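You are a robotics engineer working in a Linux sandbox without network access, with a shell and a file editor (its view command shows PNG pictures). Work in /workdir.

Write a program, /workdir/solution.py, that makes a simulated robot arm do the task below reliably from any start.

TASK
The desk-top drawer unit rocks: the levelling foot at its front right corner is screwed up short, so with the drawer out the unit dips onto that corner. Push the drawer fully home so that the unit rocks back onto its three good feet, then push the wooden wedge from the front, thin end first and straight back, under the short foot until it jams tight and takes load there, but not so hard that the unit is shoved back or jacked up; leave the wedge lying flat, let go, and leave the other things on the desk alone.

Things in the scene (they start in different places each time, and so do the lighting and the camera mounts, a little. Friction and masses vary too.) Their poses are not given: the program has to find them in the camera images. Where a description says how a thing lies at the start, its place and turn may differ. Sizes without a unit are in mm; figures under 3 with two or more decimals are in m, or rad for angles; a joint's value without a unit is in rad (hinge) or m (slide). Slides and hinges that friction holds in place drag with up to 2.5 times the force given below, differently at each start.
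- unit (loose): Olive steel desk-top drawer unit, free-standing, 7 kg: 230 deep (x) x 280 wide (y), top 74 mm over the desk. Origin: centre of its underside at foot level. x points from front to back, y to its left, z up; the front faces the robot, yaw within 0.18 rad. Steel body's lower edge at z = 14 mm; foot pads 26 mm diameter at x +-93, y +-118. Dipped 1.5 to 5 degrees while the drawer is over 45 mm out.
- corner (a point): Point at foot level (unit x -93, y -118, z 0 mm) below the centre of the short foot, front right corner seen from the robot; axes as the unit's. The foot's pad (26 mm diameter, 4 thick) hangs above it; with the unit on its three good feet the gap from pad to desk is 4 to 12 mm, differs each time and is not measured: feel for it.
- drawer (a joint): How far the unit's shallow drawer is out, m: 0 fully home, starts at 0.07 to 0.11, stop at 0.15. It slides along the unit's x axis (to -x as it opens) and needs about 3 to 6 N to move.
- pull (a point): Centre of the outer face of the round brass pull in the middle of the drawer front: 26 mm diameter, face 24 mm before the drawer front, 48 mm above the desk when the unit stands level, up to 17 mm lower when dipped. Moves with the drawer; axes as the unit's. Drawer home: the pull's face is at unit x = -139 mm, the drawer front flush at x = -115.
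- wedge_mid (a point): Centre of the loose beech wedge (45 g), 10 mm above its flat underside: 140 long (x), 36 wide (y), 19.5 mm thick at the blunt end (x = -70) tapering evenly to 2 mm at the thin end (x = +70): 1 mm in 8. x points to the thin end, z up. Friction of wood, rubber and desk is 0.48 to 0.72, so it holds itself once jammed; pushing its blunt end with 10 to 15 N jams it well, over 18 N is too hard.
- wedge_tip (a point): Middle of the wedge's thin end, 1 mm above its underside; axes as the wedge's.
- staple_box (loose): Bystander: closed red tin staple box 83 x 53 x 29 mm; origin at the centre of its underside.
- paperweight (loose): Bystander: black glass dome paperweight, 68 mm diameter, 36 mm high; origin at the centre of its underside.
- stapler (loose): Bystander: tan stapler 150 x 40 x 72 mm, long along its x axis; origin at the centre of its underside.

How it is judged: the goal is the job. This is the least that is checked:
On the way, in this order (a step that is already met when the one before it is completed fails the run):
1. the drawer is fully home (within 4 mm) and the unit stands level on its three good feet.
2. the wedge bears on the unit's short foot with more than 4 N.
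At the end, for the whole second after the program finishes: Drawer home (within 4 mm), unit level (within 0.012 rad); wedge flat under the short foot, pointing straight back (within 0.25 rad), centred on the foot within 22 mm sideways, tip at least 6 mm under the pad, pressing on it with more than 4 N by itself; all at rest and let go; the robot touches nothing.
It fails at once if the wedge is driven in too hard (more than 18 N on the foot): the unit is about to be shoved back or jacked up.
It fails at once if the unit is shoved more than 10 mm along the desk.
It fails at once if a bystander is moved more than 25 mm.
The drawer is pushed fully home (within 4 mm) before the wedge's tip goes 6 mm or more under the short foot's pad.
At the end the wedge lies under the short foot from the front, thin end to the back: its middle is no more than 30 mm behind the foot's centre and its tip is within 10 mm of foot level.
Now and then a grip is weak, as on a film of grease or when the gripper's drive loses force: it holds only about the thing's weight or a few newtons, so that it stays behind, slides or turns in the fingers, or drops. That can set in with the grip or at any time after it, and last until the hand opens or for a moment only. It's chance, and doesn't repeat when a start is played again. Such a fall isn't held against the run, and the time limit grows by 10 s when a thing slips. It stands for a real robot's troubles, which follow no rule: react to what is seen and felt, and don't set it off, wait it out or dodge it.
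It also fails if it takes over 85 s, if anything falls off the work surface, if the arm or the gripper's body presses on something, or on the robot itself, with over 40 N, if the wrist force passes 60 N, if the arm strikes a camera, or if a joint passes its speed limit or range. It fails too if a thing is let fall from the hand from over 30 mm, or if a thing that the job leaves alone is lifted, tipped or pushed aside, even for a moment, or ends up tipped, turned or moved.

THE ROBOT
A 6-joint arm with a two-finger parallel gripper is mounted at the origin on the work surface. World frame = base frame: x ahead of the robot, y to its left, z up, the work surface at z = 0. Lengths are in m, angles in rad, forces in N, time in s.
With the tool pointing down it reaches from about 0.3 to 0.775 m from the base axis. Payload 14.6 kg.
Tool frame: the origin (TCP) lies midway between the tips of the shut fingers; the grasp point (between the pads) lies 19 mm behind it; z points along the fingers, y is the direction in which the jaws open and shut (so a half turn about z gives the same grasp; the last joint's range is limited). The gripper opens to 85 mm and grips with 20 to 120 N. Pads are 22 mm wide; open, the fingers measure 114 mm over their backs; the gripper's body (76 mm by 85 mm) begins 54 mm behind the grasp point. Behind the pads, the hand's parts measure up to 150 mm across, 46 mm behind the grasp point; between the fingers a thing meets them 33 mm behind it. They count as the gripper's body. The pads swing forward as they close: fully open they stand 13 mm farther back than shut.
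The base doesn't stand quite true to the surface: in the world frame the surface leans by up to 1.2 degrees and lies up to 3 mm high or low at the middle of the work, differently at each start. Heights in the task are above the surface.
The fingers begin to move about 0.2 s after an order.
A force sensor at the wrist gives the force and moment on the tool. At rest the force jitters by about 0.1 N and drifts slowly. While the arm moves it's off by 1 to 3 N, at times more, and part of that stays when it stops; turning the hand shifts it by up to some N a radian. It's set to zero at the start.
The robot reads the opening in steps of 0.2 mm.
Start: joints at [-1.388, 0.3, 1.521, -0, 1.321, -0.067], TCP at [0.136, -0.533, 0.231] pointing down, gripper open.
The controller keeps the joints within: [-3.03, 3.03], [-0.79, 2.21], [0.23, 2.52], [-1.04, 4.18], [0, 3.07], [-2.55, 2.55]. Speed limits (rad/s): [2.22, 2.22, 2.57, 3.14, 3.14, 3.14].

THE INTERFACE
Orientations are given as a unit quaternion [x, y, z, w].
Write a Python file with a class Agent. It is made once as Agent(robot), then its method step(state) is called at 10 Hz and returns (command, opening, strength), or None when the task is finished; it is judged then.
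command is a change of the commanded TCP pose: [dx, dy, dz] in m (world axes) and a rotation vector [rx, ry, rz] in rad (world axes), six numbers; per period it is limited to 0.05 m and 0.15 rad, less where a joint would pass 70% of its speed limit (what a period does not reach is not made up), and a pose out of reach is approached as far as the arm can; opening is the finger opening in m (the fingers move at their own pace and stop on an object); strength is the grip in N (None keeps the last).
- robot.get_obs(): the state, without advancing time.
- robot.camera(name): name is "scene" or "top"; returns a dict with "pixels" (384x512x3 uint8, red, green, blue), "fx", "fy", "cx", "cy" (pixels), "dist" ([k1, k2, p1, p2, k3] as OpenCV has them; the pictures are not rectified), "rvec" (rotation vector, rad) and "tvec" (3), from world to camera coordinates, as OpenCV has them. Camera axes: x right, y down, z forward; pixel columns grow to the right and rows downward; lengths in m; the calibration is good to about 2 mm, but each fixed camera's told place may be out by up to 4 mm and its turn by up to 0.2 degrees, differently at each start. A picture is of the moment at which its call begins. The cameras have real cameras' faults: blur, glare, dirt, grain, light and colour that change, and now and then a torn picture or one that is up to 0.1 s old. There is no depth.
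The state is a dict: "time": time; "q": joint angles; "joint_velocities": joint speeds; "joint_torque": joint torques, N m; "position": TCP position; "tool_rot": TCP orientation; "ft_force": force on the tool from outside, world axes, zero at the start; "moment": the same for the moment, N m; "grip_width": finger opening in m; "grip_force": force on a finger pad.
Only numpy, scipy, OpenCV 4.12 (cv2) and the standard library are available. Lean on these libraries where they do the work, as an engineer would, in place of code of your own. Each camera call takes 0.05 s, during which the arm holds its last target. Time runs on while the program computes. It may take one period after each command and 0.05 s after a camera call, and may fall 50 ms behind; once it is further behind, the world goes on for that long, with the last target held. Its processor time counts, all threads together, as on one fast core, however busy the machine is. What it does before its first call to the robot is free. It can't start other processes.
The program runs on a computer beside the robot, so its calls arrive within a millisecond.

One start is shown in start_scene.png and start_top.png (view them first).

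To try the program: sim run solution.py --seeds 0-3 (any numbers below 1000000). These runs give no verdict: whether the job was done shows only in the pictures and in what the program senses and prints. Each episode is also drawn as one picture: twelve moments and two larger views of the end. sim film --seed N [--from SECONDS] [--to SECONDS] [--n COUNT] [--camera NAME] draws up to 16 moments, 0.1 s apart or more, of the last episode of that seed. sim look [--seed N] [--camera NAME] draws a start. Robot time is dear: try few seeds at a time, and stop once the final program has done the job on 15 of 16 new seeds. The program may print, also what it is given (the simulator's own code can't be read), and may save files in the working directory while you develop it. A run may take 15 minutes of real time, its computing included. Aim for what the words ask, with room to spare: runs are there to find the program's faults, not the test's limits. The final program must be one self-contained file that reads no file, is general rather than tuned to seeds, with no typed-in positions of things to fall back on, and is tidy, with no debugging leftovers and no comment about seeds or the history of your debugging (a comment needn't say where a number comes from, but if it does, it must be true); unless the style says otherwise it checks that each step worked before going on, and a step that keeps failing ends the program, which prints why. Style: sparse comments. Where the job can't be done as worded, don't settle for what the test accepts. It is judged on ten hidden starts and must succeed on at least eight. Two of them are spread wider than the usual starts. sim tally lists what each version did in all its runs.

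View /workdir/start_scene.png

View /workdir/start_top.png

```bash
cd /workdir; ls -la; sim --help; sim run --help; sim look --help; nproc; python3 -c "import matplotlib, PIL"
```

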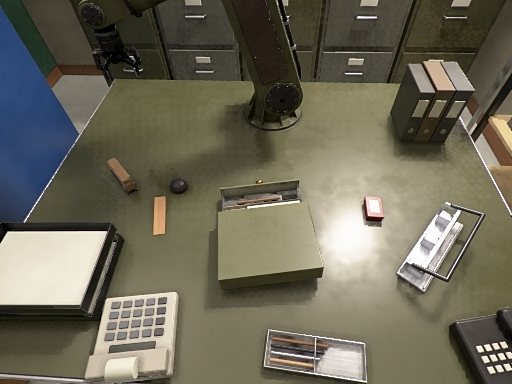

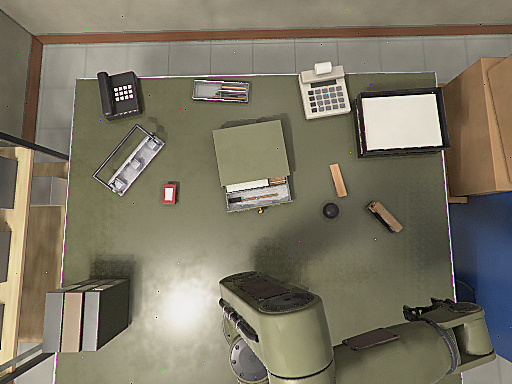

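```text
total 620
drwxr-xr-x  3 agent agent   4096 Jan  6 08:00 .
drwxr-xr-x 23 root  root    4096 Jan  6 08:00 ..
drwxr-xr-x  2 agent agent   4096 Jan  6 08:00 pics
-rw-r--r--  1 agent agent 283369 Jan  1  1970 start_scene.png
-rw-r--r--  1 agent agent 332166 Jan  1  1970 start_top.png
usage: sim [-h] {run,look,film,tally} ...

positional arguments:
  {run,look,film,tally}

options:
  -h, --help            show this help message and exit
usage: sim run [-h] [--seeds SEEDS] [--film] program

positional arguments:
  program

options:
  -h, --help     show this help message and exit
  --seeds SEEDS
  --film
usage: sim look [-h] [--seed SEED] [--camera CAMERA]

options:
  -h, --help       show this help message and exit
  --seed SEED
  --camera CAMERA
4
Traceback (most recent call last):
  File "<string>", line 1, in <module>
    import matplotlib, PIL
ModuleNotFoundError: No module named 'matplotlib'
```

```bash
cd /workdir; mkdir -p data; cat > probe.py <<'E'
import numpy as np, pickle, os, glob
class Agent:
    def __init__(s, robot):
        s.r=robot
    def step(s, st):
        d={'st':st,'scene':[s.r.camera('scene') for _ in range(3)],'top':[s.r.camera('top') for _ in range(3)]}
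        n=len(glob.glob('/workdir/data/p*.pkl'))
        import zlib
        k=zlib.crc32(np.asarray(d['top'][0]['tvec']).tobytes())
        pickle.dump(d,open('/workdir/data/p_%d.pkl'%k,'wb'))
        print(k, st)
        for c in('scene','top'): print({a:b for a,b in d[c][0].items() if a!='pixels'})
        return None
E
time sim run probe.py --seeds 0-1; ls pics data; time sim look --seed 2; sim tally
```

```text
seed 0: ran (1.6 s)
  peaks (forces smoothed over 0.04 s; joint_speed as a share of its limit): {'wrist_N': 0.02, 'joint_speed': 0.0}
  printed:
    1314838268 {'time': 0.0, 'q': array([-1.38759960e+00,  3.00478494e-01,  1.52160726e+00,  5.83367364e-07,
            1.32070100e+00, -6.66030748e-02]), 'joint_velocities': array([ 0.00070451, -0.00041025, -0.0011627 , -0.00039641, -0.00153058,
           -0.0001312 ]), 'joint_torque': array([-1.54418064e-01, -5.38624538e+01, -3.63504577e+01, -8.30535854e-03,
           -2.83909189e-02,  1.76507970e-03]), 'position': array([ 0.13591663, -0.53268994,  0.23070618]), 'tool_rot': array([ 9.92209974e-01,  1.24575322e-01, -3.45043254e-05, -5.96052246e-04]), 'ft_force': array([0., 0., 0.]), 'moment': array([-2.74281192e-05, -3.85922400e-04,  2.33448473e-04]), 'grip_force': 0.0, 'grip_width': 0.08544}
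    {'fx': 310.208, 'fy': 309.77600000000007, 'cx': 262.17199999999997, 'cy': 195.292, 'dist': array([0., 0., 0., 0., 0.]), 'rvec': array([ 1.7498084 ,  1.98024306, -0.62847671]), 'tvec': array([ 0.08007028, -0.37923061,  1.35597412])}
    {'fx': 292.944, 'fy': 292.98400000000004, 'cx': 257.092, 'cy': 187.996, 'dist': array([-0.03299,  0.0374 ,  0.00034, -0.00014, -0.01302]), 'rvec': array([ 2.14908818, -2.16299489,  0.11907397]), 'tvec': array([-0.03208622,  0.53165543,  1.13993885])}
seed 1: ran (1.6 s)
  peaks (forces smoothed over 0.04 s; joint_speed as a share of its limit): {'wrist_N': 0.02, 'joint_speed': 0.0}
  printed:
    2521364116 {'time': 0.0, 'q': array([-1.38760948e+00,  3.00483932e-01,  1.52160265e+00, -3.36363528e-06,
            1.32070028e+00, -6.65991911e-02]), 'joint_velocities': array([-2.66633449e-04,  3.08313945e-04, -1.16310139e-03,  6.36773612e-05,
            1.26914295e-03,  1.13888601e-03]), 'joint_torque': array([ 9.09560032e-01, -5.42527348e+01, -3.62016187e+01,  4.28930478e-02,
            2.41611916e-03,  4.12690516e-03]), 'position': array([ 0.13591082, -0.53269347,  0.23070515]), 'tool_rot': array([ 9.92210770e-01,  1.24568979e-01, -3.64142623e-05, -5.95995117e-04]), 'ft_force': array([0., 0., 0.]), 'moment': array([0.00447306, 0.00298187, 0.0016855 ]), 'grip_force': 0.0, 'grip_width': 0.08544}
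    {'fx': 310.208, 'fy': 309.77600000000007, 'cx': 262.17199999999997, 'cy': 195.292, 'dist': array([0., 0., 0., 0., 0.]), 'rvec': array([ 1.77975931,  1.90504746, -0.6520174 ]), 'tvec': array([ 0.04363331, -0.37526965,  1.33992156])}
    {'fx': 292.944, 'fy': 292.98400000000004, 'cx': 257.092, 'cy': 187.996, 'dist': array([-0.03299,  0.0374 ,  0.00034, -0.00014, -0.01302]), 'rvec': array([ 2.14222074, -2.18584317,  0.1217642 ]), 'tvec': array([-0.01203378,  0.53074159,  1.16486334])}
2 run
data:
p_1314838268.pkl
p_2521364116.pkl

pics:
picture: /workdir/pics/look_1.png
version 1, probe.py: 2 runs, on seeds 0-1; peak wrist force 0 N, highest fall 0 mm, largest shift of a thing to be left alone 0 mm
The program as it stands hasn't run.

real	0m6.989s
user	0m0.039s
sys	0m0.004s

real	0m3.250s
user	0m0.024s
sys	0m0.009s
```

```bash
cd /workdir; cat > probe.py <<'E'
import numpy as np, pickle, zlib
class Agent:
    def __init__(s, robot):
        s.r=robot
    def step(s, st):
        d={'st':st,'scene':[],'top':[]}
        for _ in range(4):
            for c in ('scene','top'): d[c].append(s.r.camera(c))
        k=zlib.crc32(np.asarray(d['top'][0]['tvec']).tobytes())
        pickle.dump(d,open('/workdir/data/p_%d.pkl'%k,'wb'))
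        print(k)
        return None
E
sim run probe.py --seeds 2-15 | grep -v -e peaks -e printed | paste - - | tee map.txt; ls pics
```

View /workdir/pics/look_1.png

```text
seed 2: ran (1.7 s)	    2470727934
seed 3: ran (1.7 s)	    13488817
seed 4: ran (1.7 s)	    1162812050
seed 5: ran (1.7 s)	    3674088612
seed 6: ran (1.7 s)	    391091503
seed 7: ran (1.7 s)	    436159222
seed 8: ran (1.7 s)	    2084405638
seed 9: ran (1.7 s)	    3316243965
seed 10: ran (1.7 s)	    630972040
seed 11: ran (1.7 s)	    914849737
seed 12: ran (1.7 s)	    1812340982
seed 13: ran (1.7 s)	    4111890383
seed 14: ran (1.7 s)	    1844382113
seed 15: ran (1.7 s)	    2426608903
14 run	
look_1.png
```

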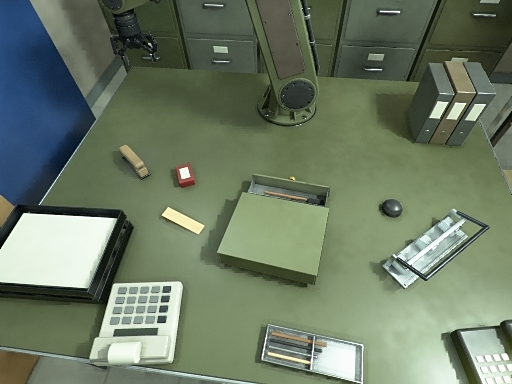

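```bash
cd /workdir; mv data/p_1314838268.pkl data/s0.pkl; mv data/p_2521364116.pkl data/s1.pkl; awk '/seed/{gsub(":","",$2); print "mv data/p_"$NF".pkl data/s"$2".pkl"}' map.txt | sh
cat > util.py <<'E'
import numpy as np, cv2, pickle
def load(s): return pickle.load(open(f'/workdir/data/s{s}.pkl','rb'))
def proj(c,P):
    K=np.array([[c['fx'],0,c['cx']],[0,c['fy'],c['cy']],[0,0,1]])
    return cv2.projectPoints(np.asarray(P,float).reshape(-1,3),np.asarray(c['rvec']),np.asarray(c['tvec']),K,np.asarray(c['dist']))[0].reshape(-1,2)
def ortho(c,z,x0,x1,y0,y1,res,img=None):
    xs=np.arange(x1,x0,-res); ys=np.arange(y1,y0,-res)
    X,Y=np.meshgrid(xs,ys,indexing='ij')
    uv=proj(c,np.stack([X,Y,X*0+z],-1)).reshape(*X.shape,2).astype(np.float32)
    return cv2.remap(c['pixels'] if img is None else img,uv[...,0],uv[...,1],cv2.INTER_CUBIC)
def save(n,im): cv2.imwrite(n,im[...,::-1])
E
python3 -c "
from util import *
for cam in('top','scene'):
  ims=[]
  for s in range(16):
    d=load(s); im=ortho(d[cam][0],0,0.2,0.9,-0.55,0.5,0.0022).copy(); cv2.putText(im,str(s),(5,20),0,.7,(255,255,0),2); ims.append(im)
  save(f'pics/o_{cam}.png',np.vstack([np.hstack(ims[i*4:i*4+4]) for i in range(4)]))
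  c=d[cam][0]; R=cv2.Rodrigues(c['rvec'])[0]; print(-R.T@c['tvec'])
"
```

View /workdir/pics/o_top.png

View /workdir/pics/o_scene.png

```text
[ 0.3779078  -0.03578991  1.21546913]
[1.10694933 0.00863133 0.84285206]
```

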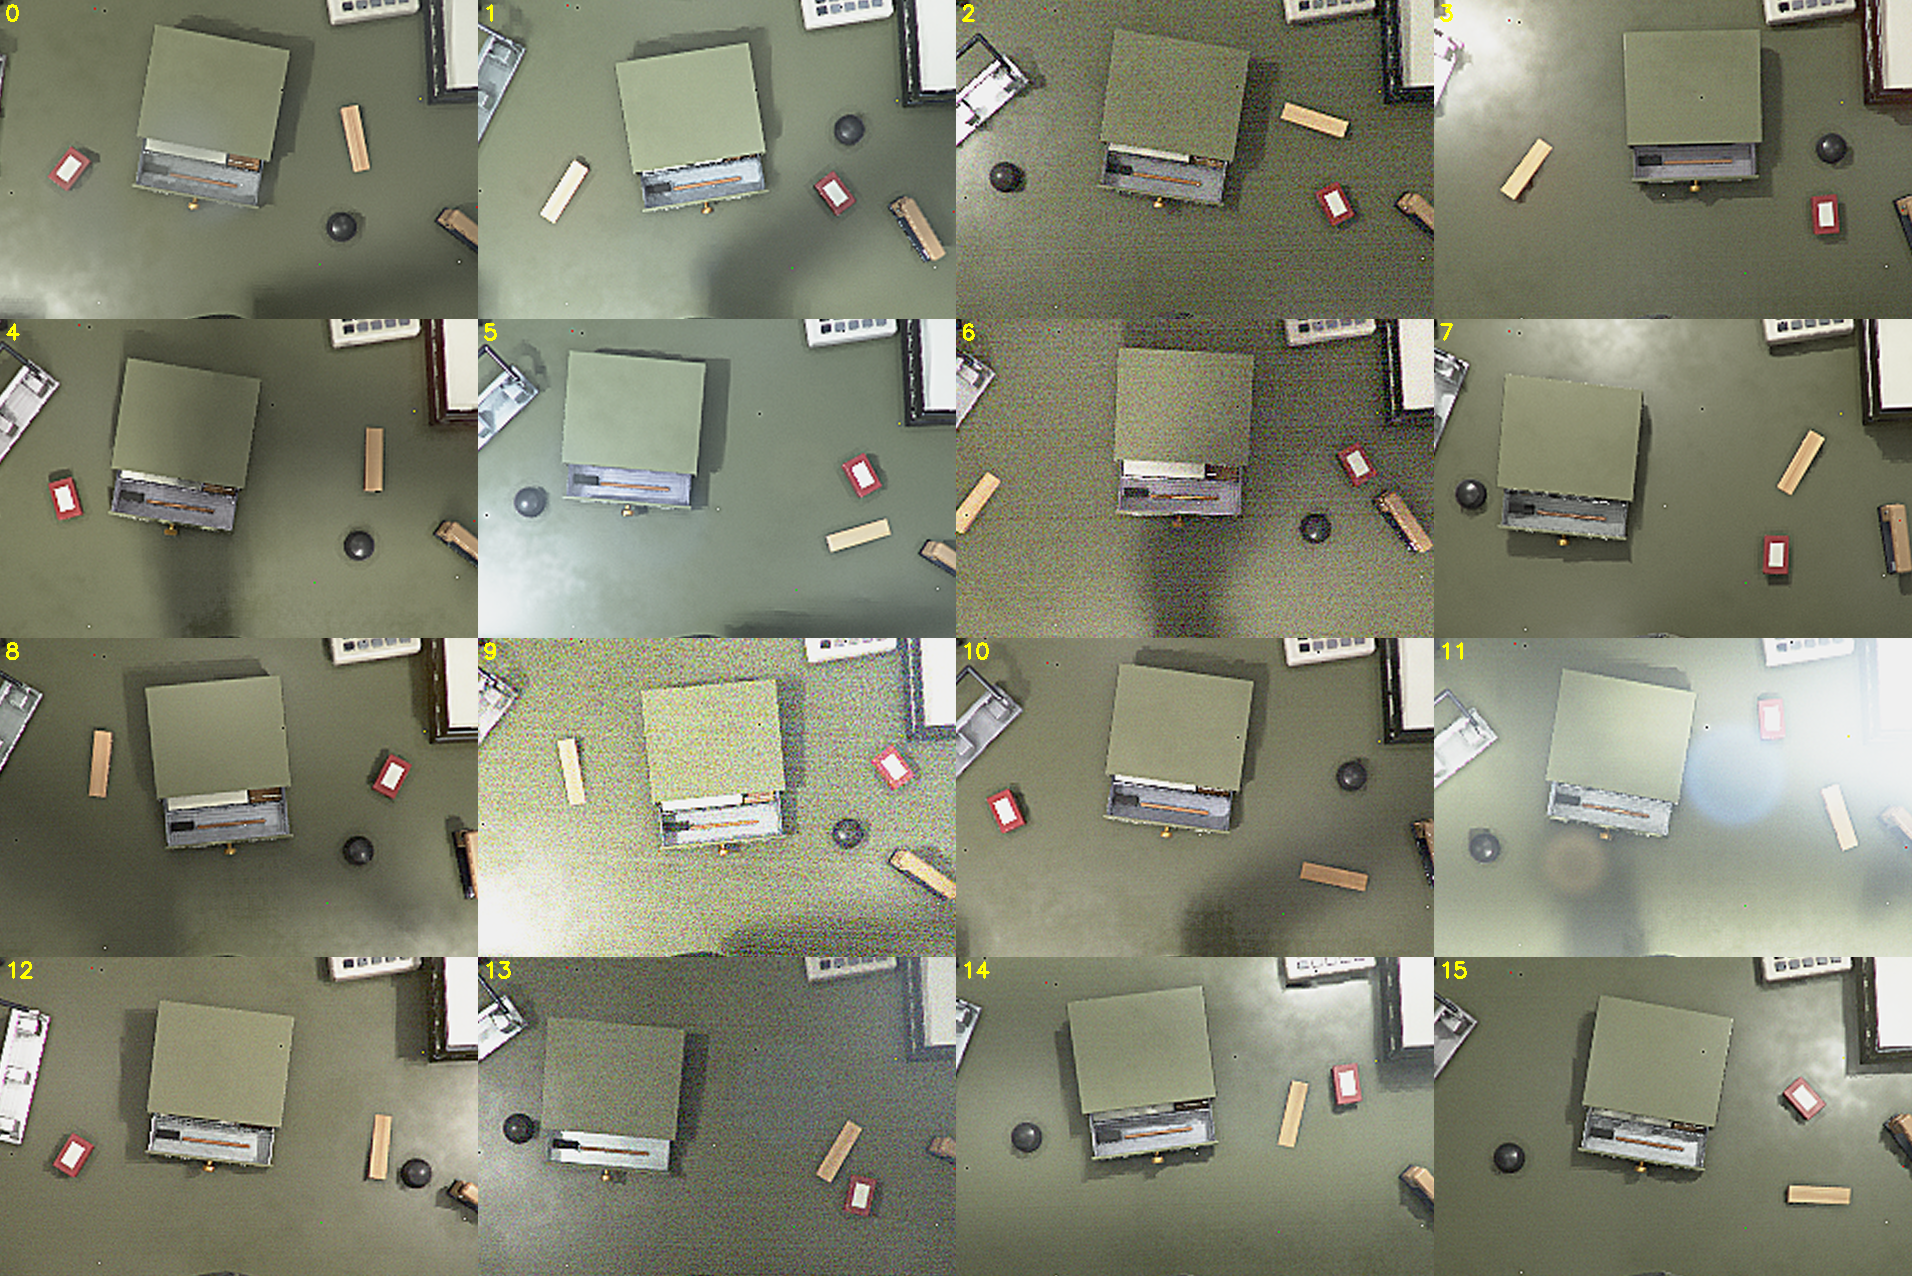

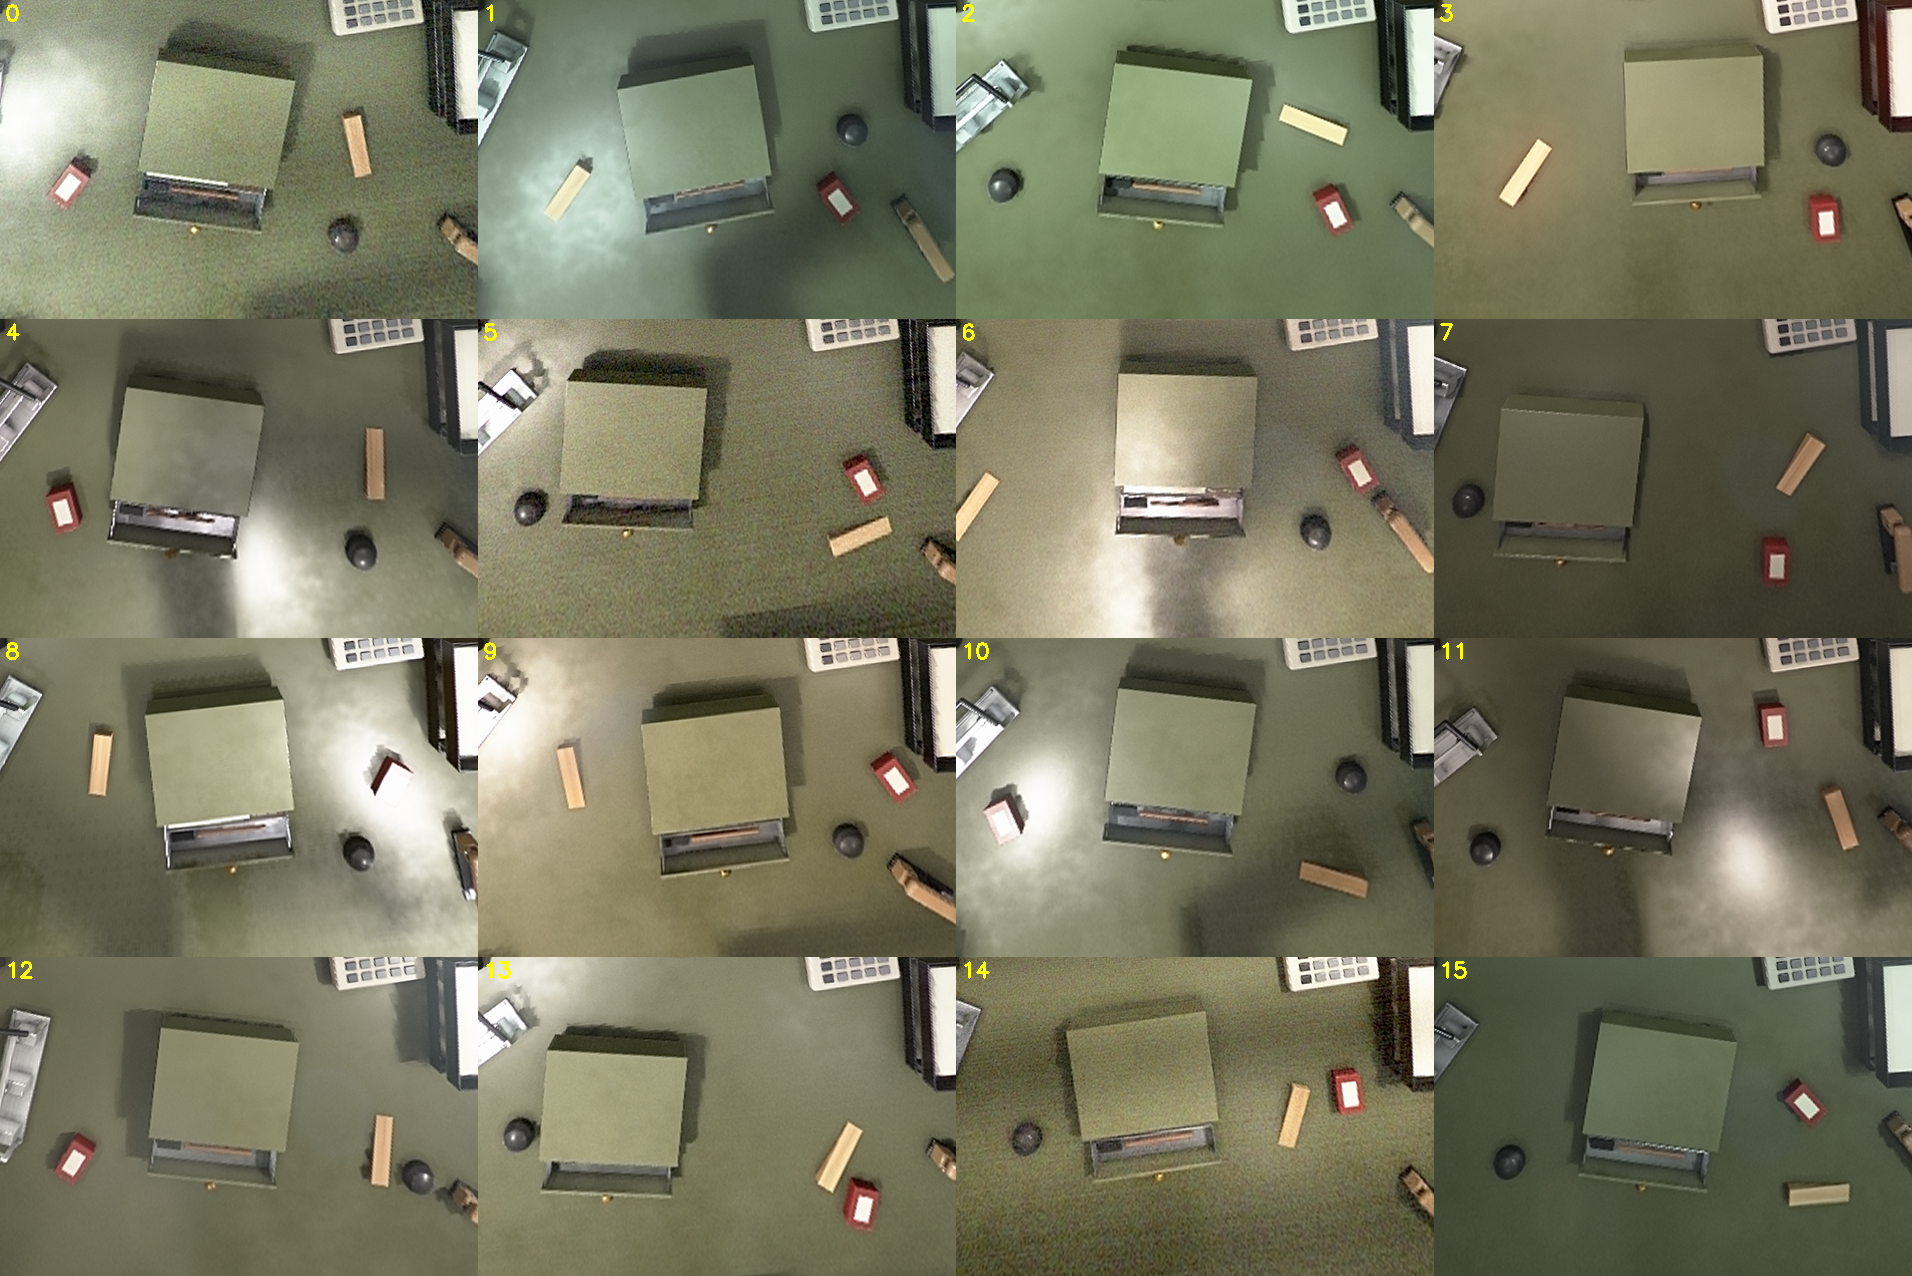

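```bash
cd /workdir; cat >> util.py <<'E'
WP={0:(356,138),1:(87,190),2:(358,120),3:(93,168),4:(374,141),5:(380,216),6:(20,185),7:(366,142),8:(100,125),9:(92,133),10:(378,238),11:(405,178),12:(380,190),13:(361,194),14:(336,156),15:(385,237)}
def wpos(s): u,v=WP[s]; return 0.9-v*.0022,0.5-u*.0022
def avg(d,cam): return np.mean([c['pixels'] for c in d[cam]],0).astype(np.uint8)
E
python3 -c "
from util import *
ims=[]
for s in range(16):
    d=load(s); x,y=wpos(s); r=[]
    for cam in('top','scene'):
      im=ortho(d[cam][0],0,x-.1,x+.1,y-.1,y+.1,0.00085,avg(d,cam))[:235,:235].copy(); cv2.putText(im,str(s),(5,20),0,.7,(255,255,0),2); r.append(im)
    ims.append(np.hstack(r))
save(f'pics/w.png',np.vstack([np.hstack(ims[i*4:i*4+4]) for i in range(4)]))
ims=[]
for s in (0,3,6,13):
    d=load(s); r=[]
    for cam in('top','scene'):
      c=d[cam][0]; u,v=proj(c,[.6,0.05,0.04])[0].astype(int)
      r.append(cv2.resize(avg(d,cam)[v-70:v+70,u-95:u+95],None,fx=3.4,fy=3.4,interpolation=cv2.INTER_CUBIC))
    ims.append(np.hstack(r))
save('pics/u.png',np.vstack(ims[:3]))
"
```

View /workdir/pics/w.png

View /workdir/pics/u.png

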